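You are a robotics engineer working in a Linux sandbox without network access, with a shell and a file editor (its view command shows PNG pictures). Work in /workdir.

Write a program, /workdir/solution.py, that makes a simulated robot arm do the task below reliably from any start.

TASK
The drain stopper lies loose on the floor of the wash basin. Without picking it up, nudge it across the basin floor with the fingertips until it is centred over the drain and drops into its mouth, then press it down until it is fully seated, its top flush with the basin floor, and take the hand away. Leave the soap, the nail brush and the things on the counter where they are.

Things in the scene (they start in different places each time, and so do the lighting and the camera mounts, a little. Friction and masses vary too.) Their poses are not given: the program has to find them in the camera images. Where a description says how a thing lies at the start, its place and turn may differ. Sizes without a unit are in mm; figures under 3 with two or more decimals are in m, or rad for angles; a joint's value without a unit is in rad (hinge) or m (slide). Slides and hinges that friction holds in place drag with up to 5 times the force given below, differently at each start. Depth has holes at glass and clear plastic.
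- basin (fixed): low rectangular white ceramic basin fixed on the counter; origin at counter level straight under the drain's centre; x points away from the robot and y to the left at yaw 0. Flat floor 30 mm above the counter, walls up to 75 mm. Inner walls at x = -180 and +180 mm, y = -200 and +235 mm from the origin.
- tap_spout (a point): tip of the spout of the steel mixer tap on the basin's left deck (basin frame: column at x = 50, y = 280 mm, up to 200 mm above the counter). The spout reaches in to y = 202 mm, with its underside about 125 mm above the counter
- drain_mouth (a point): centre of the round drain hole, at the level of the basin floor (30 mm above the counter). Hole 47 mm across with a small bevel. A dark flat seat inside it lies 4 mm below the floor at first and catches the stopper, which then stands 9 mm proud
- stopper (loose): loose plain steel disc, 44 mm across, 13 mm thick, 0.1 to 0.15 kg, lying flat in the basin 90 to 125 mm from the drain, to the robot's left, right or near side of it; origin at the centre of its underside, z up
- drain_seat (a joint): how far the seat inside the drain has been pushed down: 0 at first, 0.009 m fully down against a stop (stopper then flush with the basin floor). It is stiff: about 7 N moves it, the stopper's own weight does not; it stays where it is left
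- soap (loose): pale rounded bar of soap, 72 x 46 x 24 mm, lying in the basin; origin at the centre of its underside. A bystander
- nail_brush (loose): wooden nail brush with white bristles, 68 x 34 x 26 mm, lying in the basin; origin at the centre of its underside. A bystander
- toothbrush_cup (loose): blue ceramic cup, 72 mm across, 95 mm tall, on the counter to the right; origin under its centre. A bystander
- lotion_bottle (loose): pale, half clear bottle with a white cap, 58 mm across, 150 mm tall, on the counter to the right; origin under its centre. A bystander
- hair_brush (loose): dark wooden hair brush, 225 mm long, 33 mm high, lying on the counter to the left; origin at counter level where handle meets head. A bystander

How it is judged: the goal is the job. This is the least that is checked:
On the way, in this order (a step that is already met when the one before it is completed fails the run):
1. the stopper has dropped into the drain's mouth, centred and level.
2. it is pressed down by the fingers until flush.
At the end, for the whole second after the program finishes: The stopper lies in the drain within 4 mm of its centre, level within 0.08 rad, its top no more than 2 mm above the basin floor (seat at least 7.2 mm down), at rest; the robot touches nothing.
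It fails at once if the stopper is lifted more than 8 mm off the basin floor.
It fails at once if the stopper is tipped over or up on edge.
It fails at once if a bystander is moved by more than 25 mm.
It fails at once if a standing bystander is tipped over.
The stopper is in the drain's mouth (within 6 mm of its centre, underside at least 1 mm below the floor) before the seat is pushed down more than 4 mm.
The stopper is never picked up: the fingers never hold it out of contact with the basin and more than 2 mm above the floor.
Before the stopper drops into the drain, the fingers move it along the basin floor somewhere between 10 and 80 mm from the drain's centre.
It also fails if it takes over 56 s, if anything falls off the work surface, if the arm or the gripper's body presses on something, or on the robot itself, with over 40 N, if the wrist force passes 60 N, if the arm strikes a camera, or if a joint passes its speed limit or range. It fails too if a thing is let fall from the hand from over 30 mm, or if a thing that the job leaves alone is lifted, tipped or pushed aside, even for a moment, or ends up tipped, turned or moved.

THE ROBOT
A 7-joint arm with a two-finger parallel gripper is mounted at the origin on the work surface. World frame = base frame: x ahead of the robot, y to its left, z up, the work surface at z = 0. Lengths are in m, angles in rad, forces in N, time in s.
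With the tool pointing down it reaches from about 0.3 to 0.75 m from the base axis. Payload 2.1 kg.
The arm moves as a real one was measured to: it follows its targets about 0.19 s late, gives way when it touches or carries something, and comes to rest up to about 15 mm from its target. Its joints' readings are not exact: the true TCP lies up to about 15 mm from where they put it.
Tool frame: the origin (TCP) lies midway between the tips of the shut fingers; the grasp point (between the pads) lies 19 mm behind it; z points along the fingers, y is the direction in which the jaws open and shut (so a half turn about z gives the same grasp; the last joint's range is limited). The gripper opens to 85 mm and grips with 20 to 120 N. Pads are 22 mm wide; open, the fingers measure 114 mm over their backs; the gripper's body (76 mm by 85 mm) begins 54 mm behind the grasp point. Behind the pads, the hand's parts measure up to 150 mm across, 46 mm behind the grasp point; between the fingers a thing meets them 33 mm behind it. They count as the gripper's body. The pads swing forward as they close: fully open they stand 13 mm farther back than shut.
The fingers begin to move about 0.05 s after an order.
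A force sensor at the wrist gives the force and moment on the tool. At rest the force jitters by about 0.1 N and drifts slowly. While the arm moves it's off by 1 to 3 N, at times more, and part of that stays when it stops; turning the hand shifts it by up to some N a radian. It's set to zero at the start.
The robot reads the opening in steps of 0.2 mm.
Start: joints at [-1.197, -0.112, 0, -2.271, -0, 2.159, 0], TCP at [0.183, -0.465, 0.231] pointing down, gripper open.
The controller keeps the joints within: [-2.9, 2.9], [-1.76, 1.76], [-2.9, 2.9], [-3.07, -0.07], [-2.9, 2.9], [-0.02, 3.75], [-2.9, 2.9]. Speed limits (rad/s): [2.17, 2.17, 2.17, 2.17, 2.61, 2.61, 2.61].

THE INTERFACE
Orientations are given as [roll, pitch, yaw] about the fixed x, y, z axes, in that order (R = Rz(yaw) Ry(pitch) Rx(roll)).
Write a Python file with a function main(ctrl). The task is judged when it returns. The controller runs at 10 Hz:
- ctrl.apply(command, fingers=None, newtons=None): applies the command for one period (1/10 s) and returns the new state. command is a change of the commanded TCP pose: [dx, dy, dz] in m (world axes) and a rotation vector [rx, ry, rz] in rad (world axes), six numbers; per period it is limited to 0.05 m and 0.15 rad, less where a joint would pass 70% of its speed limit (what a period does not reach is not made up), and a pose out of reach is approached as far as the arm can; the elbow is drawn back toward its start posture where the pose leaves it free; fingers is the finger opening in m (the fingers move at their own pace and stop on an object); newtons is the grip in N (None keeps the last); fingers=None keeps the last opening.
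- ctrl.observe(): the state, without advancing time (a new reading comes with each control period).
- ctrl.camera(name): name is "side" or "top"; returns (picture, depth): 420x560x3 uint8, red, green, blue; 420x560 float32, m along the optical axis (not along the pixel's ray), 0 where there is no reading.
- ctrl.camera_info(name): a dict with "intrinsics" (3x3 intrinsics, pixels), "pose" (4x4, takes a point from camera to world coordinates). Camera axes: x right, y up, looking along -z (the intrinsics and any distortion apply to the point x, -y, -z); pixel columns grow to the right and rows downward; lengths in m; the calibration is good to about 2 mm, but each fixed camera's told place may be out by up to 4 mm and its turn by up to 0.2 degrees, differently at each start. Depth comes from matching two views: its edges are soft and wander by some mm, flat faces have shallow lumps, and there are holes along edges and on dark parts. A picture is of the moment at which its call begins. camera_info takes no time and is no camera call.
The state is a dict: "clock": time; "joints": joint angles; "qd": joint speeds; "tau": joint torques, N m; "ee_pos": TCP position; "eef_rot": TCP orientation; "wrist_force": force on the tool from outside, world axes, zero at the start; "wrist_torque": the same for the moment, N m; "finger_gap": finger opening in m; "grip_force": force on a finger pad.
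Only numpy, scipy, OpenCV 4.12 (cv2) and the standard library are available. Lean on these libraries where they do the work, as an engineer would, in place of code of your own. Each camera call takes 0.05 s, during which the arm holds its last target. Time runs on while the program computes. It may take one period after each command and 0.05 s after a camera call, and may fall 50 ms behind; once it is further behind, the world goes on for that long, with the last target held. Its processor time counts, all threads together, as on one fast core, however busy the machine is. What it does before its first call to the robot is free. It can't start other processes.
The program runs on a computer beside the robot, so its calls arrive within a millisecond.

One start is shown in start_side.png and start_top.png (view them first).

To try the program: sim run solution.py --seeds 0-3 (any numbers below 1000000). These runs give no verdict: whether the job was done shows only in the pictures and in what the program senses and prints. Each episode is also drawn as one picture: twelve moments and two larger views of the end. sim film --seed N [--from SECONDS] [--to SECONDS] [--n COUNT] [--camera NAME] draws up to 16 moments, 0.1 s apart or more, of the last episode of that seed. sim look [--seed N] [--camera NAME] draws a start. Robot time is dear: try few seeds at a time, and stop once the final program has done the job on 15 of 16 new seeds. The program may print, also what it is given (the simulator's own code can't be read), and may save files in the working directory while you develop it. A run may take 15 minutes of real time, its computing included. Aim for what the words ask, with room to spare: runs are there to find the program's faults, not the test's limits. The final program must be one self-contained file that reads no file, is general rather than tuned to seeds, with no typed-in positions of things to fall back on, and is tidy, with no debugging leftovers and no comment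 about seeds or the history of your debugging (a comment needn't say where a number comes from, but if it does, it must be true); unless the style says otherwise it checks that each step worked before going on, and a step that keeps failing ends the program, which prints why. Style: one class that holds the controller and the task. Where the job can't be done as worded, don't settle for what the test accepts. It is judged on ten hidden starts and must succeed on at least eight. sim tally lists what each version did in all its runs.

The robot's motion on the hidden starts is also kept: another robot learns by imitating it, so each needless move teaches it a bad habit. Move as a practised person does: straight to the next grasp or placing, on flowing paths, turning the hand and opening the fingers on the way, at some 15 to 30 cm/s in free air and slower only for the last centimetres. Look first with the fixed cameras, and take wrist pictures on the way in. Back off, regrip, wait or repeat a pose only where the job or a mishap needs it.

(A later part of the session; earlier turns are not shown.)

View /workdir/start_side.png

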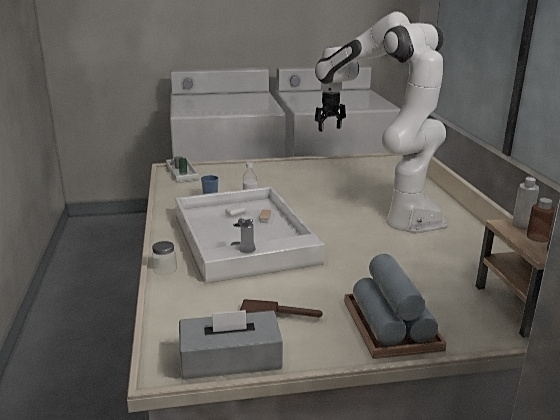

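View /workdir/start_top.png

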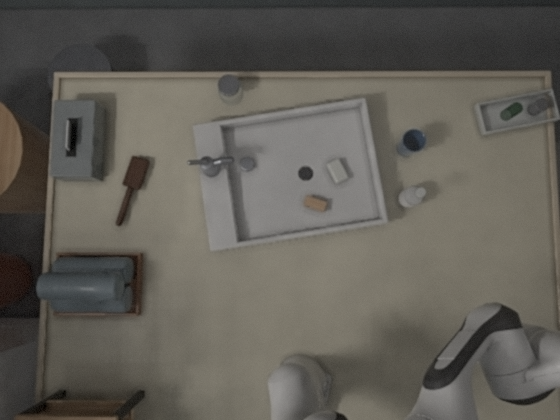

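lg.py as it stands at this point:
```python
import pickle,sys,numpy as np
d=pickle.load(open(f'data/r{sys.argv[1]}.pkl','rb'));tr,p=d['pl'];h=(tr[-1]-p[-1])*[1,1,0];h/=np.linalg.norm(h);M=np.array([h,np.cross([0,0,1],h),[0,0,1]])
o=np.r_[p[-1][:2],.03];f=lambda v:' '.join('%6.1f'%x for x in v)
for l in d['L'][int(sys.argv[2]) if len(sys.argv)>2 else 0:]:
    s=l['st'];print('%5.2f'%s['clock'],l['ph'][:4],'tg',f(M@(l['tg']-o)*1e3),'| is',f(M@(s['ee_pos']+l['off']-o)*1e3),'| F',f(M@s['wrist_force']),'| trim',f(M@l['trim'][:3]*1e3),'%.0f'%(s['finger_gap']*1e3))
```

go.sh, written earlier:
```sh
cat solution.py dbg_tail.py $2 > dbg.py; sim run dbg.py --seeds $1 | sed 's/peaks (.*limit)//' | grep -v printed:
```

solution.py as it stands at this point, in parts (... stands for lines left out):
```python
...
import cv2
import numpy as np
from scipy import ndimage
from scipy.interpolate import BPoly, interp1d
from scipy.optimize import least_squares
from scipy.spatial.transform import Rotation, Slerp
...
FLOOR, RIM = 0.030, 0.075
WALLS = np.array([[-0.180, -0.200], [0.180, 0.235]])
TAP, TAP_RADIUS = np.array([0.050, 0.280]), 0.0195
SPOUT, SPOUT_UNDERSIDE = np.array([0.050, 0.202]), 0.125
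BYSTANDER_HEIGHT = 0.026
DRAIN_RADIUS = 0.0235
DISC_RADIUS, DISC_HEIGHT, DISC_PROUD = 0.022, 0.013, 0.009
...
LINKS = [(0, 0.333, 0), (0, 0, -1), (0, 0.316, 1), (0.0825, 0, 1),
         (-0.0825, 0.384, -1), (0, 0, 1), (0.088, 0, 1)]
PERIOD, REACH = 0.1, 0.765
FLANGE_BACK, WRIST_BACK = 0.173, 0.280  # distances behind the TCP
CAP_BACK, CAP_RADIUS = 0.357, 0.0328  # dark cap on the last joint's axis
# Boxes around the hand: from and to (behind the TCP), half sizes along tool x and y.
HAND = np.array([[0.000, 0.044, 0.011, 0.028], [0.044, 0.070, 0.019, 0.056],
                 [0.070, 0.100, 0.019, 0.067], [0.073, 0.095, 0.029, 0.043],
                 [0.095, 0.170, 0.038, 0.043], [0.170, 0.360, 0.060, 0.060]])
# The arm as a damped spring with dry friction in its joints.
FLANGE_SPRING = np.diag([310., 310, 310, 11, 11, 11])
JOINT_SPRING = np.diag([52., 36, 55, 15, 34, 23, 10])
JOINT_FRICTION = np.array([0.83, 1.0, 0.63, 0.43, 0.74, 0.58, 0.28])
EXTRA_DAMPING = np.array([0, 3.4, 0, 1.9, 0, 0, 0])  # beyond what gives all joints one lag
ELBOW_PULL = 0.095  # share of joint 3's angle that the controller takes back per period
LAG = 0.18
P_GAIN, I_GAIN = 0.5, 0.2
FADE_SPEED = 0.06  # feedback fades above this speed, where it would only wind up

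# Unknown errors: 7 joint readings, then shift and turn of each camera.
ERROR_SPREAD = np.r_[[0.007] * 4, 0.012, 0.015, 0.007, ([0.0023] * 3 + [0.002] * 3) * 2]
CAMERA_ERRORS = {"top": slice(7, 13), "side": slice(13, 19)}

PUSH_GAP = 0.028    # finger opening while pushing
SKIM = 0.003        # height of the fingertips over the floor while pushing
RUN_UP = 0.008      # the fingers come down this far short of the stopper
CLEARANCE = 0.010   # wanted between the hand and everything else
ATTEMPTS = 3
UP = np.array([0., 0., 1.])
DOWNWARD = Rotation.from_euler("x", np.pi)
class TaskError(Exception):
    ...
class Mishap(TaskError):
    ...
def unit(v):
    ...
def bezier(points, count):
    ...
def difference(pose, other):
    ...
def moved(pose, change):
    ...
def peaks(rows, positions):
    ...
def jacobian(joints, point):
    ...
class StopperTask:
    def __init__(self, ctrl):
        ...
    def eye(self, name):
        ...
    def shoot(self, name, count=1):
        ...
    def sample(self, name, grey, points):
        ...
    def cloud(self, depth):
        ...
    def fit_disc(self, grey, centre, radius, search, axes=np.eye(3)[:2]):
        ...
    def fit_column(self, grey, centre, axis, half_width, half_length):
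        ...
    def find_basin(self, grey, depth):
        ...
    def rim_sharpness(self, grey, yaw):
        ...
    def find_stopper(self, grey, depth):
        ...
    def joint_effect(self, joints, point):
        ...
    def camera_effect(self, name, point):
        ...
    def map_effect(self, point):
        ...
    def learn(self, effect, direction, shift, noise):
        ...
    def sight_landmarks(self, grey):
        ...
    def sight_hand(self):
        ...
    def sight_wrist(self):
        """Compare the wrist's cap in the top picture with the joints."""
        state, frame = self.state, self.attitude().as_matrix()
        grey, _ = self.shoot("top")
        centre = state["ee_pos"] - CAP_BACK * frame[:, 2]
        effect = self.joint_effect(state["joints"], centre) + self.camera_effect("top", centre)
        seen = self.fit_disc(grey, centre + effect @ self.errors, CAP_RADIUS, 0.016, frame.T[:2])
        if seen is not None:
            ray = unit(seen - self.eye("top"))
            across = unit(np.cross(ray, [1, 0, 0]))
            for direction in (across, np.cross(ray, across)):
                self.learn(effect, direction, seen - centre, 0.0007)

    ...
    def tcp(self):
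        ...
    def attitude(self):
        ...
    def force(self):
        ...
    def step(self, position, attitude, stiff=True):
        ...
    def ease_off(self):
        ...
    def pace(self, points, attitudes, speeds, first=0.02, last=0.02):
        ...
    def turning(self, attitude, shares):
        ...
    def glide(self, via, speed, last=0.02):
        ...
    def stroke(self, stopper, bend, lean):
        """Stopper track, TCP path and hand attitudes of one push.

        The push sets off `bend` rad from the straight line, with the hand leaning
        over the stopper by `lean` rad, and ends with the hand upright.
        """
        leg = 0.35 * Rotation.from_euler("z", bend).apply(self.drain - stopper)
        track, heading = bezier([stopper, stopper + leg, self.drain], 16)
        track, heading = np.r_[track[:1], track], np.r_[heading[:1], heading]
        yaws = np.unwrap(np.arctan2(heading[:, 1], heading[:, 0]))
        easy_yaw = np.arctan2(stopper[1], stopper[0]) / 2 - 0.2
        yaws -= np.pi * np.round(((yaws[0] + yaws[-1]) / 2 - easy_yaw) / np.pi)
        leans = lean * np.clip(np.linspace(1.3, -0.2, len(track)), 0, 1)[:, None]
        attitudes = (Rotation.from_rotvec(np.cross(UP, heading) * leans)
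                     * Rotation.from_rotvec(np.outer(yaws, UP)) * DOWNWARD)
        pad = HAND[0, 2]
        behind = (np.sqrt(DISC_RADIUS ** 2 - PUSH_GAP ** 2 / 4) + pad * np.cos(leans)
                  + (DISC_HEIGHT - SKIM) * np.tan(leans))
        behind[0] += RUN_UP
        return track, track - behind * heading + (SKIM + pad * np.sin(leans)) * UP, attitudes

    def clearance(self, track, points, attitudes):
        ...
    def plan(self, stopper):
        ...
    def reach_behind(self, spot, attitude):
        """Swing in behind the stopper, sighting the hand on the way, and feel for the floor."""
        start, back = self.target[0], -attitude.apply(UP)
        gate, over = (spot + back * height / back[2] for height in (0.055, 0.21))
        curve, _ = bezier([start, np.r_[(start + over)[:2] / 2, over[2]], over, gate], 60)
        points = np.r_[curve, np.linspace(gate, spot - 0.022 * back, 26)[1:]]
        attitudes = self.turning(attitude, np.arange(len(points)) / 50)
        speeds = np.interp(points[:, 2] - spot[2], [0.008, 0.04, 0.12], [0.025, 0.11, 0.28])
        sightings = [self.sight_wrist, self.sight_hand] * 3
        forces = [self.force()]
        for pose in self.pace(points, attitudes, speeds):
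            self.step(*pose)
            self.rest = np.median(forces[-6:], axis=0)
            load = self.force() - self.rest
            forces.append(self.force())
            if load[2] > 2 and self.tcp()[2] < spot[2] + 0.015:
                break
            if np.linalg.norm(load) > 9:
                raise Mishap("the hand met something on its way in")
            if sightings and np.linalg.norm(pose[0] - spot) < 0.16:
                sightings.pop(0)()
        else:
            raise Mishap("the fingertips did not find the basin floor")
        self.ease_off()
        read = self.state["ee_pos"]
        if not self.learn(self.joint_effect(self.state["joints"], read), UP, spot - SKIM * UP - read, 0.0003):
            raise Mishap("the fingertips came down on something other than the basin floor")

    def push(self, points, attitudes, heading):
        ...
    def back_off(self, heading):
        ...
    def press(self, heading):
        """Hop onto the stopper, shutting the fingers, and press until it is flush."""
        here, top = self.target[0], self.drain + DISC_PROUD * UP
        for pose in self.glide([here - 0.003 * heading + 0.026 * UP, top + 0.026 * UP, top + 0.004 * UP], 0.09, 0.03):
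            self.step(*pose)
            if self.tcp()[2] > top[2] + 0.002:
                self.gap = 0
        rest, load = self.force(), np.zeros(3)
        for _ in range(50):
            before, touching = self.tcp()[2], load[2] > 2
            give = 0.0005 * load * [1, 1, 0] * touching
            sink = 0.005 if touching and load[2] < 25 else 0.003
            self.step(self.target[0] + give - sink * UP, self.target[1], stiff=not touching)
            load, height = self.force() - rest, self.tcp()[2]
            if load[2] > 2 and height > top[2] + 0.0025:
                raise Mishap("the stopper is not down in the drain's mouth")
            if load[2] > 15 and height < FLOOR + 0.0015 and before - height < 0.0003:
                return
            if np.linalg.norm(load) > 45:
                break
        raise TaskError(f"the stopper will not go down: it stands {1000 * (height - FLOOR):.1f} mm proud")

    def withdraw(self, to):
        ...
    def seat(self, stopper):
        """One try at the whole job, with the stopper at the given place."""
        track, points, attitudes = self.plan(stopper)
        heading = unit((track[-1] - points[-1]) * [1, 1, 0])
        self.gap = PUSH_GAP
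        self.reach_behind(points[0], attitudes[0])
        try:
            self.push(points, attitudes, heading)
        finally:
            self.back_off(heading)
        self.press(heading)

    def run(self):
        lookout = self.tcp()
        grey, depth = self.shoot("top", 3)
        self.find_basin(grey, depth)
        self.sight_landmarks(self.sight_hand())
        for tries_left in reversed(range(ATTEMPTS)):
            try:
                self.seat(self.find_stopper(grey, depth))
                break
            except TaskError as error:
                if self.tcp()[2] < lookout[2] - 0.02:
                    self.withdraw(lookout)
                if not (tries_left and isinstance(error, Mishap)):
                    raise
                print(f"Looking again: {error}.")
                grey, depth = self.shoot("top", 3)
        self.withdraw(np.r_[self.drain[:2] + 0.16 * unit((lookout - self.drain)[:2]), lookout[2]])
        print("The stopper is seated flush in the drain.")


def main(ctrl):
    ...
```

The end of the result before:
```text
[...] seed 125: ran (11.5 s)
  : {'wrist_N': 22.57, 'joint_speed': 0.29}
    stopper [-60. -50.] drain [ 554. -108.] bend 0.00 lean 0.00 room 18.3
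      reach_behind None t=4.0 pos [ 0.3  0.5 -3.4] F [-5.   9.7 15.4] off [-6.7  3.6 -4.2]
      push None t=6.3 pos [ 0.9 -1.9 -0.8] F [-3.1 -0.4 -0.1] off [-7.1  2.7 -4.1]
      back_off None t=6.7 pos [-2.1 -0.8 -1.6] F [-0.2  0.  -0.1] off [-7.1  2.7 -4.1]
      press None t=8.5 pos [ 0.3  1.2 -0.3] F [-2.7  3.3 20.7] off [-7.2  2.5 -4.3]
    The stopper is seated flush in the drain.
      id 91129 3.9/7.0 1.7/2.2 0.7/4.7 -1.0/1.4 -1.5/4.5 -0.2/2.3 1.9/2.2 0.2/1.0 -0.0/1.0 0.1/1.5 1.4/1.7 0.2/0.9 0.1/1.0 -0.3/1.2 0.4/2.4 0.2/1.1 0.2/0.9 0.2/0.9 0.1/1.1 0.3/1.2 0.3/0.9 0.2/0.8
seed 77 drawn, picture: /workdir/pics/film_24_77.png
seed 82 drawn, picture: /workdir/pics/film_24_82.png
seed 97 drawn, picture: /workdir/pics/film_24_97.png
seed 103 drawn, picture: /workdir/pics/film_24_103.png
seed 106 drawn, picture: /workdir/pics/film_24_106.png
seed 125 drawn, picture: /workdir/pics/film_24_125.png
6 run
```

```bash
cd /workdir; python lg.py 83975 34 | head -52 | cut -c1-100; python lg.py 21022 26 | head -36| cut -c1-100
```

View /workdir/pics/film_24_97.png

```text
 4.08 reac tg -151.6  -20.0   61.6 | is -135.5  -20.2   84.1 | F   -0.1    0.3    0.5 | trim   -1.5 
 4.22 reac tg -161.3  -23.1   46.8 | is -150.3  -21.4   63.3 | F    0.1   -0.0   -0.9 | trim   -1.3 
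 4.38 reac tg -168.4  -25.3   35.9 | is -159.9  -25.1   45.8 | F   -0.1    0.1   -1.3 | trim   -1.2 
 4.53 reac tg -173.5  -26.9   28.0 | is -166.9  -27.8   34.7 | F   -0.4   -0.4   -0.4 | trim   -1.1 
 4.62 reac tg -176.1  -27.7   24.0 | is -170.9  -28.8   29.7 | F    0.1   -0.0    0.1 | trim   -0.9 
 4.72 reac tg -178.2  -28.4   20.8 | is -174.7  -28.7   25.9 | F    0.4    0.3   -0.3 | trim   -0.7 
 4.83 reac tg -179.9  -28.9   18.3 | is -177.4  -28.6   22.7 | F    0.3   -0.3   -0.3 | trim   -0.4 
 4.92 reac tg -181.3  -29.4   16.1 | is -179.0  -28.8   19.9 | F    0.2   -0.2    0.2 | trim   -0.2 
 5.03 reac tg -182.7  -29.8   14.0 | is -180.0  -29.0   17.7 | F    0.2   -0.2   -0.1 | trim   -0.1 
 5.12 reac tg -184.0  -30.2   12.0 | is -180.8  -29.3   15.7 | F    0.3   -0.2   -0.2 | trim   -0.2 
 5.22 reac tg -185.4  -30.7    9.9 | is -181.6  -29.7   13.8 | F    0.0    0.2    0.0 | trim   -0.4 
 5.33 reac tg -186.7  -31.1    7.8 | is -182.8  -30.2   11.7 | F    0.3    0.0   -0.1 | trim   -0.6 
 5.42 reac tg -188.1  -31.5    5.8 | is -184.2  -30.7    9.5 | F    0.2   -0.0   -0.2 | trim   -0.8 
 5.53 reac tg -189.4  -31.9    3.7 | is -185.9  -31.3    7.2 | F   -0.1   -0.1    0.1 | trim   -1.0 
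 5.62 reac tg -190.7  -32.4    1.6 | is -187.1  -31.4    5.4 | F    5.5   -4.2    8.5 | trim   -1.2 
 5.72 push tg -183.4  -30.0    9.2 | is -187.6  -30.8    6.4 | F    2.5   -1.4    3.6 | trim   -1.0 
 5.83 push tg -181.0  -29.3    9.2 | is -187.3  -30.8    6.8 | F   -0.3   -0.3   -0.3 | trim   -0.5 
 5.92 push tg -178.7  -28.5    9.2 | is -185.2  -30.2    7.4 | F   -0.2   -0.4    0.1 | trim   -0.1 
 6.03 push tg -174.2  -26.6    9.2 | is -181.8  -28.9    7.6 | F   -0.4   -1.1    0.2 | trim    0.2 
 6.12 push tg -168.5  -24.1    9.2 | is -178.6  -26.9    8.0 | F   -0.8   -0.3    0.1 | trim    0.6 
 6.22 push tg -161.1  -21.3    9.2 | is -174.1  -24.9    8.1 | F   -1.1   -0.0    0.5 | trim    0.8 
 6.33 push tg -153.5  -18.8    8.8 | is -167.9  -22.6    7.9 | F   -1.2   -0.5    0.5 | trim    1.1 
 6.42 push tg -145.8  -16.5    8.4 | is -158.5  -19.9    7.8 | F   -1.3   -0.1    0.2 | trim    1.1 
 6.53 push tg -138.1  -14.5    8.0 | is -147.8  -17.3    7.4 | F    0.3   -0.1   -0.1 | trim    0.8 
 6.62 push tg -130.3  -12.7    7.6 | is -138.8  -15.5    7.0 | F    0.3   -0.2   -0.7 | trim    0.4 
 6.72 push tg -122.5  -11.0    7.2 | is -132.2  -14.3    6.9 | F    0.1   -0.4   -0.4 | trim    0.1 
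 6.83 push tg -114.6   -9.6    6.8 | is -126.9  -13.4    6.9 | F   -0.7   -0.1   -0.1 | trim    0.0 
 6.92 push tg -106.8   -8.3    6.4 | is -121.1  -12.4    6.8 | F   -0.9   -0.1    0.1 | trim    0.0 
 7.03 push tg  -98.9   -7.1    6.0 | is -113.7  -10.9    6.5 | F   -0.6    0.0    0.2 | trim    0.1 
 7.12 push tg  -90.9   -6.0    5.6 | is -105.2   -9.2    6.0 | F    0.0   -0.5    0.3 | trim    0.1 
 7.22 push tg  -83.0   -5.1    5.3 | is  -96.6   -7.2    5.6 | F   -0.4    0.1   -0.3 | trim    0.1 
 7.33 push tg  -75.1   -4.2    4.9 | is  -88.3   -5.6    5.1 | F   -0.6   -0.7   -0.1 | trim    0.1 
 7.42 push tg  -67.1   -3.5    4.5 | is  -80.3   -4.5    4.7 | F    0.3   -0.4    0.2 | trim   -0.0 
 7.53 push tg  -59.1   -2.8    4.2 | is  -72.9   -3.7    4.4 | F   -0.1    0.1   -0.4 | trim   -0.0 
 7.62 push tg  -51.2   -2.2    3.8 | is  -65.4   -3.1    4.2 | F   -0.6   -0.3   -0.1 | trim   -0.0 
 7.72 push tg  -43.3   -1.7    3.5 | is  -57.9   -2.5    3.9 | F    0.1    0.1    0.7 | trim    0.0 
 7.88 push tg  -32.7   -1.1    3.1 | is  -47.3   -1.7    3.7 | F   -0.4    0.0    0.1 | trim    0.1 
 8.03 push tg  -24.6   -0.8    3.0 | is  -34.4   -1.5    3.0 | F    0.1   -0.5    0.3 | trim    0.2 
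 8.18 push tg  -17.3   -0.5    3.0 | is  -27.4   -0.6    2.8 | F   -0.8    0.1   -0.3 | trim    0.4 
 8.32 push tg  -12.2   -0.3    3.0 | is  -20.8   -0.4    2.7 | F   -0.2   -0.3   -0.2 | trim    0.6 
 8.43 push tg   -9.3   -0.2    3.0 | is  -15.3   -0.1    2.9 | F   -0.0   -0.2    0.1 | trim    0.5 
 8.53 push tg   -6.5   -0.2    3.0 | is  -10.1    0.4    3.2 | F    0.6    0.1    0.5 | trim    0.2 
 8.62 push tg   -3.6   -0.1    3.0 | is   -6.5    0.5    3.5 | F    0.5   -0.3   -0.0 | trim   -0.2 
 8.72 push tg   -0.8   -0.0    3.0 | is   -4.8    0.0    3.4 | F    0.2   -0.2   -0.1 | trim   -0.5 
 8.82 push tg    1.5    0.0    3.0 | is   -3.9   -0.6    3.2 | F   -0.2   -0.2    0.1 | trim   -0.4 
 8.93 push tg    3.6   -0.0    3.0 | is   -2.8   -1.0    2.9 | F   -0.2   -0.2    0.0 | trim   -0.0 
 9.03 push tg    5.7   -0.0    3.0 | is   -0.6   -0.9    2.8 | F   -0.4   -0.5    0.1 | trim    0.4 
 9.12 push tg    7.8    0.0    3.0 | is    2.2   -0.3    2.9 | F   -2.9   -0.2   -0.1 | trim    0.6 
 9.22 push tg    9.9    0.0    3.0 | is    2.4    0.3    3.4 | F   -3.6   -0.7   -0.4 | trim    0.6 
 9.32 back tg    0.4    0.3    3.4 | is    2.5    0.0    3.6 | F   -3.7   -0.9   -0.3 | trim    0.5 
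 9.43 back tg   -1.6    0.3    3.4 | is    1.8   -0.1    3.7 | F   -0.5    0.1   -0.7 | trim    0.3 
 9.53 back tg   -3.6    0.3    3.4 | is    0.9   -0.0    4.1 | F    0.1   -0.3    0.1 | trim    0.0 
 3.10 reac tg  -94.2    0.0   40.2 | is  -96.8   -0.3   63.3 | F    0.2   -0.1   -0.7 | trim   -0.9 
 3.25 reac tg  -94.2    0.0   27.5 | is  -96.9    0.2   39.7 | F   -0.3    0.6   -1.0 | trim   -0.7 
 3.40 reac tg  -94.2    0.0   19.0 | is  -95.4   -0.3   25.1 | F    0.3    0.1   -1.2 | trim   -0.6 
 3.50 reac tg  -94.2    0.0   14.9 | is  -94.9   -0.3   19.0 | F   -0.2    0.1   -0.1 | trim   -0.6 
 3.60 reac tg  -94.2    0.0   11.8 | is  -95.4    0.3   14.7 | F    0.0    0.2   -0.3 | trim   -0.4 
 3.70 reac tg  -94.2    0.0    9.2 | is  -96.1    0.7   12.1 | F   -0.1   -0.1   -0.1 | trim   -0.1 
 3.80 reac tg  -94.2    0.0    6.7 | is  -96.1    0.7   10.4 | F   -0.1    0.3    0.0 | trim    0.2 
 3.90 reac tg  -94.2    0.0    4.2 | is  -95.4    0.4    9.0 | F    0.0   -0.1    0.2 | trim    0.4 
 4.00 reac tg  -94.2    0.0    1.7 | is  -94.6    0.0    7.2 | F   -0.0    0.4    0.3 | trim    0.4 
 4.10 reac tg  -94.2    0.0   -0.8 | is  -94.1   -0.3    4.8 | F   -0.2    0.2    0.0 | trim    0.4 
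 4.20 reac tg  -94.2    0.0   -3.3 | is  -94.1   -0.2    2.0 | F   -3.6   -3.5   19.8 | trim    0.4 
 4.30 push tg  -91.7    0.0    3.0 | is  -94.8   -0.1    0.2 | F   -1.7   -3.2    7.1 | trim    0.5 
 4.40 push tg  -89.2    0.0    3.0 | is  -94.5   -0.2    0.6 | F   -0.2   -0.0   -0.1 | trim    0.9 
 4.50 push tg  -86.7    0.0    3.0 | is  -92.0   -0.1    1.6 | F   -0.1    0.1   -0.3 | trim    1.1 
 4.60 push tg  -82.2    0.0    3.0 | is  -88.2   -0.1    2.8 | F   -0.3    0.3    0.0 | trim    1.2 
 4.70 push tg  -74.5    0.0    3.0 | is  -83.9   -0.3    3.8 | F   -0.2    0.2   -0.2 | trim    1.2 
 4.80 push tg  -66.5    0.0    3.0 | is  -78.8   -0.2    4.1 | F   -0.6   -0.0   -0.2 | trim    1.3 
 4.90 push tg  -58.5    0.0    3.0 | is  -72.1   -0.0    4.0 | F   -0.7   -0.1    0.4 | trim    1.4 
 5.00 push tg  -50.5    0.0    3.0 | is  -64.2    0.2    3.9 | F   -0.4    0.2   -0.2 | trim    1.4 
 5.10 push tg  -42.5    0.0    3.0 | is  -55.6    0.2    3.7 | F   -0.4   -0.1    0.3 | trim    1.3 
 5.25 push tg  -31.6    0.0    3.0 | is  -43.5    0.2    3.5 | F   -0.3    0.0   -0.4 | trim    1.2 
 5.40 push tg  -23.1    0.0    3.0 | is  -33.5    0.4    3.2 | F   -0.3   -0.6    0.5 | trim    1.0 
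 5.55 push tg  -16.7   -0.0    3.0 | is  -23.6   -0.5    3.2 | F   -0.2    0.3    0.1 | trim    0.7 
 5.70 push tg  -11.9    0.0    3.0 | is  -16.6   -0.5    3.2 | F   -0.1   -0.0   -0.0 | trim    0.3 
 5.80 push tg   -9.1    0.0    3.0 | is  -13.3   -0.4    3.2 | F   -0.4   -0.2    0.6 | trim    0.0 
 5.90 push tg   -6.5    0.0    3.0 | is  -10.8   -0.1    3.2 | F   -0.2    0.0    0.2 | trim   -0.2 
 6.00 push tg   -4.3   -0.0    3.0 | is   -8.9    0.4    3.2 | F   -0.7   -0.1    0.3 | trim   -0.3 
 6.10 push tg   -2.1    0.0    3.0 | is   -6.8    0.4    3.1 | F   -0.3   -0.1   -0.1 | trim   -0.3 
 6.20 push tg    0.1    0.0    3.0 | is   -4.3    0.3    2.9 | F   -0.1    0.5   -0.2 | trim   -0.3 
 6.30 push tg    2.2   -0.0    3.0 | is   -1.7    0.0    2.8 | F   -0.1   -0.1    0.0 | trim   -0.3 
 6.40 push tg    4.3    0.0    3.0 | is    0.7   -0.2    2.7 | F   -0.2    0.0   -0.1 | trim   -0.4 
 6.50 push tg    6.4    0.0    3.0 | is    2.9   -0.2    2.8 | F   -0.1   -0.1   -0.0 | trim   -0.4 
 6.60 push tg    8.5   -0.0    3.0 | is    3.9   -0.5    2.6 | F   -1.5   -0.4    0.5 | trim   -0.4 
 6.70 push tg   10.6   -0.0    3.0 | is    4.0   -0.5    2.7 | F   -2.1   -0.5    0.6 | trim   -0.4 
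 6.80 back tg    2.0   -0.5    2.7 | is    4.1   -0.5    2.7 | F   -2.4   -0.4    1.0 | trim   -0.5 
 6.90 back tg    0.0   -0.5    2.7 | is    3.4   -0.4    2.4 | F   -0.0   -0.2    0.4 | trim   -0.7 
Exception ignored on flushing sys.stdout:
BrokenPipeError: [Errno 32] Broken pipe
```

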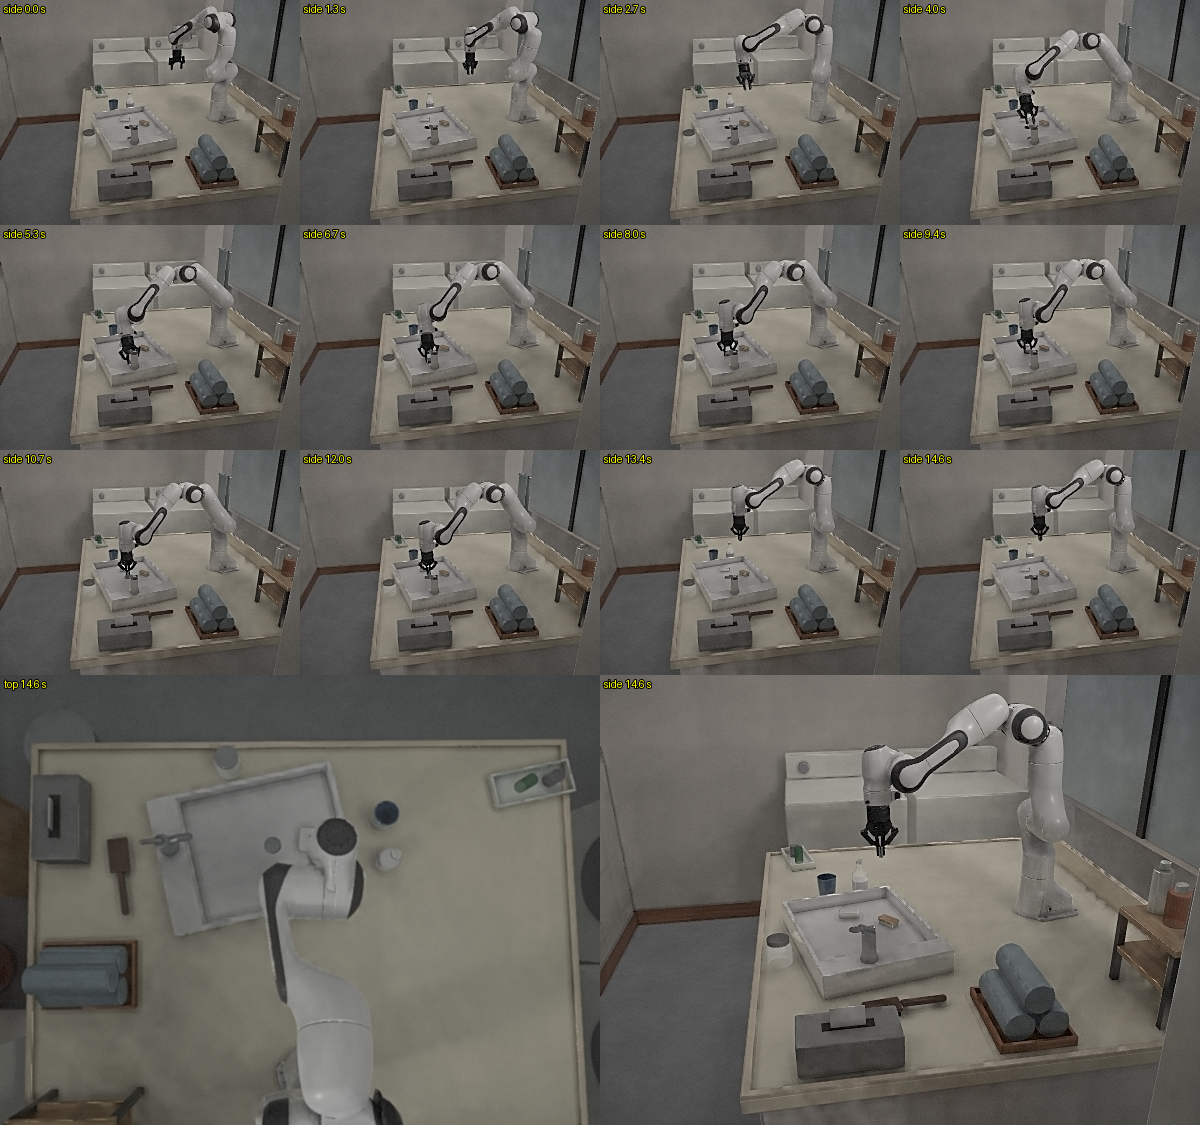

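```bash
cd /workdir; python - <<'E'
s=open('solution.py').read()
s=s.replace("# The arm as a damped","TIP_FLAT = 0.0083  # half width of a fingertip between its rounded corners\n# The arm as a damped")
s=s.replace("(SKIM + pad * np.sin(leans))","(SKIM + TIP_FLAT * np.sin(leans))").replace("[0.025, 0.11, 0.28]","[0.02, 0.11, 0.28]")
s=s.replace('''            for direction in (across, np.cross(ray, across)):
                self.learn(effect, direction, seen - centre, 0.0007)''','''            slant = 1 - (ray @ frame[:, 2]) ** 2  # the cap is domed, so slanted views count less
            self.covariance[0, 0] += BASE_DRIFT ** 2
            for direction in (across, np.cross(ray, across)):
                self.learn(effect, direction, seen - centre, 0.0006 + 0.005 * slant)''')
s=s.replace("CAMERA_ERRORS = {","BASE_DRIFT = 0.0015  # lets the first joint's error change between sightings\nCAMERA_ERRORS = {")
s=s.replace('''and press until it is flush."""''','''and press it flush; return its height and the force."""''')
s=s.replace('''before - height < 0.0003:
                return''','''before - height < 0.0003:
                return height - FLOOR, load[2]''').replace("        self.press(heading)","        return self.press(heading)").replace("                self.seat(self","                proud, force = self.seat(self")
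s=s.replace('print("The stopper is seated flush in the drain.")','print(f"The stopper is seated: its top is {1000 * proud:+.1f} mm from the basin floor at {force:.0f} N.")')
open('solution.py','w').write(s)
E
cat > inj.py <<'E'
_plan=Dbg.plan
def plan(s,st):
    if hasattr(s,'pl'):return _plan(s,st)
    d=s.drain;e={18365:.005,59152:.012,54287:-.008}[int(abs(s.eye('top')[0])*1e7)%100000];print('inject',e)
    s.drain=d+e*unit(np.cross(UP,d-st));r=_plan(s,st);s.drain=d;return r
Dbg.plan=plan
E
sh go.sh 0-2 inj.py
```

```text
seed 0: ran (12.87 s, 0.07 s of it while the program computed)
  : {'wrist_N': 26.43, 'joint_speed': 0.4}
    inject 0.005
    stopper [-49. 120.] drain [505.   5.] bend 0.00 lean 0.00 room 26.1
      reach_behind None t=4.8 pos [-0.3 -0.5 -2.9] F [ 0.7 -5.7  9.4] off [-3.9  1.4 -3.5]
      push None t=7.7 pos [ 2.4 -1.2  0.2] F [-2.2 -1.5  0.1] off [-3.3  3.9 -4. ]
      back_off None t=8.1 pos [-2.  -1.6 -1.3] F [-0.3  0.2 -0.2] off [-3.4  3.9 -4. ]
      press (np.float64(-0.0005520401689169674), np.float64(23.949956507752926)) t=9.9 pos [ 0.5 -0.9 -0.6] F [-0.5 -5.6 23.7] off [-3.1  4.2 -4.1]
    The stopper is seated: its top is -0.6 mm from the basin floor at 24 N.
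      id 18365 0.8/7.0 0.9/2.2 5.1/4.6 -0.9/1.4 0.7/4.7 -1.6/2.6 3.2/3.2 2.2/1.9 0.4/1.3 0.1/1.2 -0.9/1.3 1.0/1.4 0.4/1.3 0.0/1.1 -1.4/1.2 0.8/1.3 -0.1/1.9 0.4/1.1 12.5/1.1! -0.3/1.2 0.3/0.9 0.3/1.1 10.3/1.2! -0.1/1.2 -0.1/0.8
seed 1: ran (21.61 s, 0.06 s of it while the program computed)
  : {'wrist_N': 24.02, 'joint_speed': 0.33}
    inject 0.012
    stopper [  14. -105.] drain [449.  81.] bend 0.00 lean 0.00 room 27.9
      reach_behind None t=4.2 pos [ 0.2 -0.  -2.8] F [1.  2.3 4.7] off [-11.7   7.7  -3.6]
      back_off None t=7.6 pos [6.3 0.9 0.6] F [-0.   0.2 -0. ] off [-13.3   5.9  -3.8]
    Looking again: the stopper did not drop into the drain.
    stopper [-11.  15.] drain [461.  84.] bend 0.20 lean 0.00 room 10.8
      reach_behind None t=15.1 pos [-0.2  0.7 -3.5] F [-4.4 -6.5 18.1] off [-12.9   4.2  -3.8]
      push None t=16.7 pos [ 4.1 -1.7 -0.2] F [-2.9 -0.4  0.9] off [-12.6   5.1  -3.6]
      back_off None t=17.0 pos [ 1.9 -2.2 -0.2] F [0.3 0.2 0.1] off [-12.6   5.1  -3.6]
      press (np.float64(-0.0002289717090910963), np.float64(20.16729630570795)) t=18.6 pos [-0.1 -0.4 -0.2] F [-3.1 -3.7 20.9] off [-12.6   5.6  -3.7]
    The stopper is seated: its top is -0.2 mm from the basin floor at 20 N.
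      id 59152 0.5/7.0 5.3/4.6 -8.1/5.0 1.1/2.6 2.5/2.8 0.9/2.1 0.2/1.4 0.1/1.2 -0.1/1.2 0.9/1.4 0.2/1.3 0.0/1.1 0.0/1.2 0.2/1.3 -0.2/2.3 -1.3/1.2 1.0/1.1 -0.1/1.2 -0.6/0.9 -0.6/1.1 1.1/1.1 0.1/1.1 -0.4/0.8 -0.2/1.1 -0.5/0.8 0.1/1.2 0.1/1.0 -0.2/0.8 0.1/1.2 -1.4/1.2 0.3/1.1 -0.2/0.8 0.1/1.1 -0.4/1.1 0.5/0.4 -0.3/1.1 26.8/1.1! -0.1/1.1 -0.5/0.8 0.9/1.1 0.0/1.1 -0.1/0.7
seed 2: ran (21.89 s, 0.14 s of it while the program computed)
  : {'wrist_N': 21.99, 'joint_speed': 0.45}
    inject -0.008
    stopper [55. 70.] drain [533. -37.] bend 0.00 lean 0.00 room 44.4
      reach_behind None t=4.7 pos [-0.4  0.  -0.8] F [ 2.9 -2.2 14.7] off [-3.2  1.9 -2.4]
      back_off None t=7.9 pos [7.2 0.3 1.1] F [ 0.6 -0.2  0.2] off [-3.6  2.5 -4.2]
    Looking again: the stopper did not drop into the drain.
    stopper [-18. -11.] drain [539. -42.] bend 0.40 lean 0.00 room 10.3
      reach_behind None t=15.1 pos [ 0.7  0.5 -3.1] F [-3.1  1.4  6.8] off [-4.7  3.2 -4.1]
      push None t=16.7 pos [ 0.8 -1.6 -0.2] F [-2.4 -0.5  1.3] off [-4.7  2.7 -4.1]
      back_off None t=17.1 pos [-3.5 -0.7 -0.6] F [0.1 0.4 0.1] off [-4.7  2.7 -4.1]
      press (np.float64(-0.00043238108038535714), np.float64(20.186308485560467)) t=18.9 pos [-0.7  0.8 -0.4] F [-3.4  1.2 20.6] off [-4.7  2.6 -4.3]
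    The stopper is seated: its top is -0.4 mm from the basin floor at 20 N.
      id 54287 1.7/7.0 -0.6/2.2 2.0/4.7 0.5/1.4 0.6/5.3 -0.7/2.4 1.7/2.6 0.3/1.7 -0.4/1.4 0.6/1.4 1.8/1.8 -0.3/1.6 -0.8/1.3 -0.6/1.2 -2.2/3.2 -0.4/1.1 13.0/1.2! -0.4/1.5 -0.5/1.0 -0.8/1.1 10.5/1.2! 0.1/1.4 -0.5/1.0 -0.4/1.5 0.7/1.3 0.4/1.1 1.7/1.2 -0.1/1.3 -0.2/1.0 -0.7/1.1 -0.2/1.2 -0.2/1.3 -0.1/0.9 -0.1/1.1 1.7/1.1 0.1/0.4 0.5/1.0 -0.6/1.1 -0.0/1.2 -0.3/0.9 -0.6/1.0 1.0/1.1 0.2/1.2 -0.2/0.8
seed 0 drawn, picture: /workdir/pics/film_27_0.png
seed 1 drawn, picture: /workdir/pics/film_27_1.png
seed 2 drawn, picture: /workdir/pics/film_27_2.png
3 run
```

```bash
cd /workdir; sed -n '1,125p;290,560p' solution.py; awk 'length>110' solution.py
```

```text
"""Nudge the stopper into the basin's drain with two fingertips and press it flush.

The fingers are held a little apart, so that the disc rides centred against both
tips without being gripped. The error of the joint readings is estimated from
pictures of the hand on its way in and from one touch on the basin floor.
"""
import cv2
import numpy as np
from scipy import ndimage
from scipy.interpolate import BPoly, interp1d
from scipy.optimize import least_squares
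from scipy.spatial.transform import Rotation, Slerp

# Scene (m); positions are in the basin's frame.
FLOOR, RIM = 0.030, 0.075
WALLS = np.array([[-0.180, -0.200], [0.180, 0.235]])
TAP, TAP_RADIUS = np.array([0.050, 0.280]), 0.0195
SPOUT, SPOUT_UNDERSIDE = np.array([0.050, 0.202]), 0.125
BYSTANDER_HEIGHT = 0.026
DRAIN_RADIUS = 0.0235
DISC_RADIUS, DISC_HEIGHT, DISC_PROUD = 0.022, 0.013, 0.009

# Arm: modified Denavit-Hartenberg rows (a, d, twist in quarter turns).
LINKS = [(0, 0.333, 0), (0, 0, -1), (0, 0.316, 1), (0.0825, 0, 1),
         (-0.0825, 0.384, -1), (0, 0, 1), (0.088, 0, 1)]
PERIOD, REACH = 0.1, 0.765
FLANGE_BACK, WRIST_BACK = 0.173, 0.280  # distances behind the TCP
CAP_BACK, CAP_RADIUS = 0.357, 0.0328  # dark cap on the last joint's axis
# Boxes around the hand: from and to (behind the TCP), half sizes along tool x and y.
HAND = np.array([[0.000, 0.044, 0.011, 0.028], [0.044, 0.070, 0.019, 0.056],
                 [0.070, 0.100, 0.019, 0.067], [0.073, 0.095, 0.029, 0.043],
                 [0.095, 0.170, 0.038, 0.043], [0.170, 0.360, 0.060, 0.060]])
TIP_FLAT = 0.0083  # half width of a fingertip between its rounded corners
# The arm as a damped spring with dry friction in its joints.
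FLANGE_SPRING = np.diag([310., 310, 310, 11, 11, 11])
JOINT_SPRING = np.diag([52., 36, 55, 15, 34, 23, 10])
JOINT_FRICTION = np.array([0.83, 1.0, 0.63, 0.43, 0.74, 0.58, 0.28])
EXTRA_DAMPING = np.array([0, 3.4, 0, 1.9, 0, 0, 0])  # beyond what gives all joints one lag
ELBOW_PULL = 0.095  # share of joint 3's angle that the controller takes back per period
LAG = 0.18
P_GAIN, I_GAIN = 0.5, 0.2
FADE_SPEED = 0.06  # feedback fades above this speed, where it would only wind up

# Unknown errors: 7 joint readings, then shift and turn of each camera.
ERROR_SPREAD = np.r_[[0.007] * 4, 0.012, 0.015, 0.007, ([0.0023] * 3 + [0.002] * 3) * 2]
BASE_DRIFT = 0.0015  # lets the first joint's error change between sightings
CAMERA_ERRORS = {"top": slice(7, 13), "side": slice(13, 19)}

PUSH_GAP = 0.028    # finger opening while pushing
SKIM = 0.003        # height of the fingertips over the floor while pushing
RUN_UP = 0.008      # the fingers come down this far short of the stopper
CLEARANCE = 0.010   # wanted between the hand and everything else
ATTEMPTS = 3
UP = np.array([0., 0., 1.])
DOWNWARD = Rotation.from_euler("x", np.pi)


class TaskError(Exception):
    """A step cannot be completed."""


class Mishap(TaskError):
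    """A step went wrong in a way that a fresh look and another try may put right."""


def unit(v):
    return v / np.linalg.norm(v, axis=-1, keepdims=True)


def bezier(points, count):
    """Points and unit tangents along a Bezier curve."""
    curve = BPoly(np.array(points)[:, None], [0, 1])
    t = np.linspace(0, 1, count)
    return curve(t), unit(curve(t, 1))


def difference(pose, other):
    """Shift and rotation vector that take `other` to `pose`."""
    return np.r_[pose[0] - other[0], (pose[1] * other[1].inv()).as_rotvec()]


def moved(pose, change):
    return pose[0] + change[:3], Rotation.from_rotvec(change[3:]) * pose[1]


def peaks(rows, positions):
    """Interpolated position and height of the maximum of each row."""
    i = np.argmax(rows[:, 1:-1], axis=1) + 1
    a, b, c = (rows[np.arange(len(rows)), i + k] for k in (-1, 0, 1))
    shift = np.clip(0.5 * (c - a) / np.maximum(2 * b - a - c, 1e-9), -1, 1)
    return positions[i] + shift * (positions[1] - positions[0]), b


def jacobian(joints, point):
    """Motion (3 shifts, 3 turns) of a point of the hand per radian of each joint."""
    origin, frame, columns = np.zeros(3), np.eye(3), []
    for (a, d, twist), angle in zip(LINKS, joints):
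        origin = origin + a * frame[:, 0]
        frame = frame @ Rotation.from_euler("XZ", [twist * np.pi / 2, angle]).as_matrix()
        origin = origin + d * frame[:, 2]
        columns.append(np.r_[np.cross(frame[:, 2], point - origin), frame[:, 2]])
    return np.array(columns).T


class StopperTask:
    def __init__(self, ctrl):
        self.ctrl = ctrl
        self.state = ctrl.observe()
        self.cameras = {name: ctrl.camera_info(name) for name in CAMERA_ERRORS}
        self.errors = np.zeros(len(ERROR_SPREAD))
        self.covariance = np.diag(ERROR_SPREAD ** 2)
        self.offset = np.zeros(3)  # TCP in the top camera's map minus TCP as read
        self.target = self.commanded = (self.tcp(), self.attitude())
        self.aim = self.target  # the target in terms of the readings
        self.lagging = np.zeros(6)
        self.trim = np.zeros(6)
        self.miss = np.zeros(6)
        self.sliding = np.zeros(7)
        self.rest = np.zeros(3)  # what the force sensor reads in free air
        self.gap = PUSH_GAP

    # ------------------------------------------------------------ pictures

    def eye(self, name):
        return self.cameras[name]["pose"][:3, 3]
        labels, _ = ndimage.label(patch <= 0.4 * patch[darkest] + 0.6 * np.median(patch))
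        hole = labels == labels[darkest]
        if abs(np.ptp(u[hole]) - 0.045) < 0.003 and np.ptp(v[hole]) < 0.022:
            effect = self.camera_effect("side", self.drain) - self.map_effect(self.drain)
            self.learn(effect, across, u[hole].mean() * across, 0.0007)

    def sight_hand(self):
        """Compare the gripper's round base and its fingers in the side picture with the joints."""
        state, frame = self.state, self.attitude().as_matrix()
        grey, _ = self.shoot("side")
        across = unit(np.cross(frame[:, 2], state["ee_pos"] - self.eye("side")))
        fingers = np.abs(across @ frame[:, :2]) @ [0.011, state["finger_gap"] / 2 + 0.013]
        for back, half_width in ((0.145, 0.0375), (0.022, fingers)):
            centre = state["ee_pos"] - back * frame[:, 2]
            shift = self.fit_column(grey, centre, frame[:, 2], half_width, 0.009)
            if shift is not None:
                effect = self.joint_effect(state["joints"], centre) + self.camera_effect("side", centre)
                self.learn(effect, unit(shift), shift, 0.001)
        return grey

    def sight_wrist(self):
        """Compare the wrist's cap in the top picture with the joints."""
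        state, frame = self.state, self.attitude().as_matrix()
        grey, _ = self.shoot("top")
        centre = state["ee_pos"] - CAP_BACK * frame[:, 2]
        effect = self.joint_effect(state["joints"], centre) + self.camera_effect("top", centre)
        seen = self.fit_disc(grey, centre + effect @ self.errors, CAP_RADIUS, 0.016, frame.T[:2])
        if seen is not None:
            ray = unit(seen - self.eye("top"))
            across = unit(np.cross(ray, [1, 0, 0]))
            slant = 1 - (ray @ frame[:, 2]) ** 2  # the cap is domed, so slanted views count less
            self.covariance[0, 0] += BASE_DRIFT ** 2
            for direction in (across, np.cross(ray, across)):
                self.learn(effect, direction, seen - centre, 0.0006 + 0.005 * slant)

    # -------------------------------------------------------------- motion

    def tcp(self):
        return self.state["ee_pos"] + self.offset

    def attitude(self):
        return Rotation.from_euler("xyz", self.state["eef_rot"])

    def force(self):
        return np.array(self.state["wrist_force"])

    def step(self, position, attitude, stiff=True):
        """Steer toward a pose for one period, making up for reading errors and friction.

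        Unless `stiff`, the hand is left to give way to what it touches.
        """
        joints, read, clock = self.state["joints"], self.state["ee_pos"], self.state["clock"]
        self.offset = (self.joint_effect(joints, read) + self.map_effect(np.r_[read[:2], FLOOR])) @ self.errors
        aim = (position - self.offset, attitude)
        advance = difference(aim, self.aim)
        self.target, self.aim = (position, attitude), aim
        span = self.ctrl.observe()["clock"] - clock + PERIOD  # longer after a picture

        jac = jacobian(joints, read)
        flange = jacobian(joints, read - FLANGE_BACK * attitude.apply(UP))
        elbow = -ELBOW_PULL * joints[2] * np.eye(7)[2]
        turns = elbow + np.linalg.pinv(jac) @ (advance - jac @ elbow)
        self.sliding = np.clip(self.sliding + turns / 0.001, -1, 1)
        drag = JOINT_FRICTION * self.sliding + EXTRA_DAMPING * turns / span
        lead = (jac @ np.linalg.solve(flange.T @ FLANGE_SPRING @ flange + JOINT_SPRING, drag)
                + self.trim + P_GAIN * self.miss)
        change = difference(moved(aim, lead), self.commanded)
        change /= max(1, np.linalg.norm(change[:3]) / 0.045, np.linalg.norm(change[3:]) / 0.145)
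        self.commanded = moved(self.commanded, change)
        self.state = self.ctrl.apply(change, fingers=self.gap, newtons=20)

        # Correct only what the arm's usual lag does not explain.
        fade = np.exp(-span / LAG)
        self.lagging = fade * self.lagging + (1 - fade) * LAG * advance / span
        self.miss = difference(aim, (self.state["ee_pos"], self.attitude())) - self.lagging
        self.miss /= 1 + (np.linalg.norm(self.lagging[:3]) / LAG / FADE_SPEED) ** 2
        self.miss[:3] *= stiff
        self.trim += I_GAIN * self.miss

    def ease_off(self):
        """Stop pushing against a contact: the next move starts from where the hand is."""
        self.target = (self.tcp(), self.target[1])
        self.aim = (self.state["ee_pos"], self.aim[1])
        self.lagging[:] = 0

    def pace(self, points, attitudes, speeds, first=0.02, last=0.02):
        """Yield one pose per period along a path, within its speed limits and ramped between them."""
        lengths = np.maximum(np.linalg.norm(np.diff(points, axis=0), axis=1), 1e-6)
        speeds = np.ones(len(points)) * speeds
        speeds[0], speeds[-1] = first, last
        along = np.r_[0, np.cumsum(lengths)]
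        acceleration, turn_rate = 0.5, 1.1
        speeds = np.sqrt(np.min(speeds ** 2 + 2 * acceleration * np.abs(along - along[:, None]), axis=1))
        turns = (attitudes[1:] * attitudes[:-1].inv()).magnitude()
        times = np.r_[0, np.cumsum(np.maximum(2 * lengths / (speeds[1:] + speeds[:-1]), turns / turn_rate))]
        place, turn = interp1d(times, points, axis=0), Slerp(times, attitudes)
        t, clock = 0, self.ctrl.observe()["clock"] - PERIOD
        while t < times[-1]:
            now = self.ctrl.observe()["clock"]
            t, clock = min(t + min(now - clock, 1.6 * PERIOD), times[-1]), now
            yield place(t), turn(t)

    def turning(self, attitude, shares):
        """Attitudes easing from the present target to a new one, never through the last joint's stop."""
        first, last = ((a * DOWNWARD).as_euler("xyz") for a in (self.target[1], attitude))
        eased = np.sin(np.clip(shares, 0, 1) * np.pi / 2) ** 2
        return Rotation.from_euler("xyz", first + np.outer(eased, last - first)) * DOWNWARD

    def glide(self, via, speed, last=0.02):
        """Poses along one curve drawn toward the given points and ending at the last."""
        points, _ = bezier([self.target[0], *via], 40)
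        return self.pace(points, Rotation.concatenate([self.target[1]] * 40), speed, last=last)

    # ------------------------------------------------------------ planning

    def stroke(self, stopper, bend, lean):
        """Stopper track, TCP path and hand attitudes of one push.

        The push sets off `bend` rad from the straight line, with the hand leaning
        over the stopper by `lean` rad, and ends with the hand upright.
        """
        leg = 0.35 * Rotation.from_euler("z", bend).apply(self.drain - stopper)
        track, heading = bezier([stopper, stopper + leg, self.drain], 16)
        track, heading = np.r_[track[:1], track], np.r_[heading[:1], heading]
        yaws = np.unwrap(np.arctan2(heading[:, 1], heading[:, 0]))
        easy_yaw = np.arctan2(stopper[1], stopper[0]) / 2 - 0.2
        yaws -= np.pi * np.round(((yaws[0] + yaws[-1]) / 2 - easy_yaw) / np.pi)
        leans = lean * np.clip(np.linspace(1.3, -0.2, len(track)), 0, 1)[:, None]
        attitudes = (Rotation.from_rotvec(np.cross(UP, heading) * leans)
                     * Rotation.from_rotvec(np.outer(yaws, UP)) * DOWNWARD)
        pad = HAND[0, 2]
        behind = (np.sqrt(DISC_RADIUS ** 2 - PUSH_GAP ** 2 / 4) + pad * np.cos(leans)
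                  + (DISC_HEIGHT - SKIM) * np.tan(leans))
        behind[0] += RUN_UP
        return track, track - behind * heading + (SKIM + TIP_FLAT * np.sin(leans)) * UP, attitudes

    def clearance(self, track, points, attitudes):
        """Least room left during a push to the obstacles, the walls and the arm's reach."""
        frames = attitudes.as_matrix()
        local = np.abs((self.obstacles - points[:, None]) @ frames)
        room = []
        for front, back, half_x, half_y in HAND:
            beyond = np.abs(local - [0, 0, (front + back) / 2]) - [half_x, half_y, (back - front) / 2]
            room.append(np.min(np.linalg.norm(np.maximum(beyond, 0), axis=-1) + np.minimum(beyond.max(-1), 0)))
        low = self.obstacles[self.obstacles[:, 2] < RIM, :2]
        room.append(np.linalg.norm(low - track[3:, None, :2], axis=-1).min(initial=1) - DISC_RADIUS)
        corners = np.array([[1, 1, 0], [1, -1, 0], [-1, 1, 0], [-1, -1, 0]]) * [*HAND[0, 2:], 0]
        tips = (points[:, None] + corners @ frames.transpose(0, 2, 1) - self.drain) @ self.basin_axes.T
        room.append(np.minimum(tips - WALLS[0], WALLS[1] - tips).min())
        wrist = points - WRIST_BACK * frames[:, :, 2]
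        room.append(REACH + CLEARANCE - np.linalg.norm(wrist[:, :2], axis=1).max())
        return min(room)

    def plan(self, stopper):
        """The plainest push that leaves enough room, or else the roomiest."""
        options = [(bend, lean) for bend in np.linspace(-1.2, 1.2, 13) for lean in np.linspace(0, 0.9, 7)]
        best_room, best = 0, None
        for bend, lean in sorted(options, key=lambda o: np.hypot(*o)):
            stroke = self.stroke(stopper, bend, lean)
            room = self.clearance(*stroke)
            if room > best_room + 0.001:
                best_room, best = room, stroke
            if best_room >= CLEARANCE:
                break
        if best is None:
            raise TaskError("there is no room to push the stopper without touching something else")
        return best

    # --------------------------------------------------------------- steps

    def reach_behind(self, spot, attitude):
        """Swing in behind the stopper, sighting the hand on the way, and feel for the floor."""
        start, back = self.target[0], -attitude.apply(UP)
        gate, over = (spot + back * height / back[2] for height in (0.055, 0.21))
        curve, _ = bezier([start, np.r_[(start + over)[:2] / 2, over[2]], over, gate], 60)
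        points = np.r_[curve, np.linspace(gate, spot - 0.022 * back, 26)[1:]]
        attitudes = self.turning(attitude, np.arange(len(points)) / 50)
        speeds = np.interp(points[:, 2] - spot[2], [0.008, 0.04, 0.12], [0.02, 0.11, 0.28])
        sightings = [self.sight_wrist, self.sight_hand] * 3
        forces = [self.force()]
        for pose in self.pace(points, attitudes, speeds):
            self.step(*pose)
            self.rest = np.median(forces[-6:], axis=0)
            load = self.force() - self.rest
            forces.append(self.force())
            if load[2] > 2 and self.tcp()[2] < spot[2] + 0.015:
                break
            if np.linalg.norm(load) > 9:
                raise Mishap("the hand met something on its way in")
            if sightings and np.linalg.norm(pose[0] - spot) < 0.16:
                sightings.pop(0)()
        else:
            raise Mishap("the fingertips did not find the basin floor")
        self.ease_off()
        read = self.state["ee_pos"]
        if not self.learn(self.joint_effect(self.state["joints"], read), UP, spot - SKIM * UP - read, 0.0003):
            raise Mishap("the fingertips came down on something other than the basin floor")

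    def push(self, points, attitudes, heading):
        """Slide the stopper until it drops into the drain's mouth and the far side stops it."""
        end = points[-1]
        points = np.r_[points, [end + 0.03 * heading]]
        attitudes = Rotation.concatenate([attitudes, attitudes[-1:]])
        speeds = np.interp(np.linalg.norm(points - end, axis=1), [0.008, 0.04], [0.022, 0.08])
        speeds[1] = min(speeds[1], 0.03)
        sightings = [self.sight_hand, self.sight_wrist] * 2
        forces = [self.rest]
        for pose in self.pace(points, attitudes, speeds):
            before = (end - self.tcp()) @ heading
            self.step(*pose, stiff=before > 0)
            left = (end - self.tcp()) @ heading
            load = np.median(forces[-8:], axis=0) - self.force()
            if left > 0.006:
                forces.append(self.force())
                if np.linalg.norm((self.force() - self.rest)[:2]) > 15:
                    raise Mishap("the push was blocked short of the drain")
                if sightings and 0.015 < left < 0.06:
                    sightings.pop(0)()
            elif load @ heading > 1.8 and before - left < 0.001:
                return
            elif left < -0.011:
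                break
        raise Mishap("the stopper did not drop into the drain")

    def back_off(self, heading):
        """Part from the stopper sideways: pads that rise while touching it would tip it."""
        self.ease_off()
        start = self.tcp()
        for _ in range(10):
            self.step(self.target[0] - 0.002 * heading, self.target[1])
            if (start - self.tcp()) @ heading > 0.002:
                return
        raise TaskError("the fingers do not come away from the stopper")

    def press(self, heading):
        """Hop onto the stopper, shutting the fingers, and press it flush; return its height and the force."""
        here, top = self.target[0], self.drain + DISC_PROUD * UP
        for pose in self.glide([here - 0.003 * heading + 0.026 * UP, top + 0.026 * UP, top + 0.004 * UP], 0.09, 0.03):
            self.step(*pose)
            if self.tcp()[2] > top[2] + 0.002:
                self.gap = 0
        rest, load = self.force(), np.zeros(3)
        for _ in range(50):
            before, touching = self.tcp()[2], load[2] > 2
            give = 0.0005 * load * [1, 1, 0] * touching
            sink = 0.005 if touching and load[2] < 25 else 0.003
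            self.step(self.target[0] + give - sink * UP, self.target[1], stiff=not touching)
            load, height = self.force() - rest, self.tcp()[2]
            if load[2] > 2 and height > top[2] + 0.0025:
                raise Mishap("the stopper is not down in the drain's mouth")
            if load[2] > 15 and height < FLOOR + 0.0015 and before - height < 0.0003:
                return height - FLOOR, load[2]
            if np.linalg.norm(load) > 45:
                break
        raise TaskError(f"the stopper will not go down: it stands {1000 * (height - FLOOR):.1f} mm proud")

    def withdraw(self, to):
        """Draw the hand out of the basin along its fingers, curving off to a place above."""
        self.ease_off()
        here, back = self.tcp(), -self.target[1].apply(UP)
        corner = here + back * (to[2] - here[2]) / back[2]
        for pose in self.glide([corner, corner, to], 0.28):
            self.step(*pose)

    def seat(self, stopper):
        """One try at the whole job, with the stopper at the given place."""
        track, points, attitudes = self.plan(stopper)
        heading = unit((track[-1] - points[-1]) * [1, 1, 0])
        self.gap = PUSH_GAP
        self.reach_behind(points[0], attitudes[0])
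        try:
        self.offset = (self.joint_effect(joints, read) + self.map_effect(np.r_[read[:2], FLOOR])) @ self.errors
            room.append(np.min(np.linalg.norm(np.maximum(beyond, 0), axis=-1) + np.minimum(beyond.max(-1), 0)))
        for pose in self.glide([here - 0.003 * heading + 0.026 * UP, top + 0.026 * UP, top + 0.004 * UP], 0.09, 0.03):
        print(f"The stopper is seated: its top is {1000 * proud:+.1f} mm from the basin floor at {force:.0f} N.")
```

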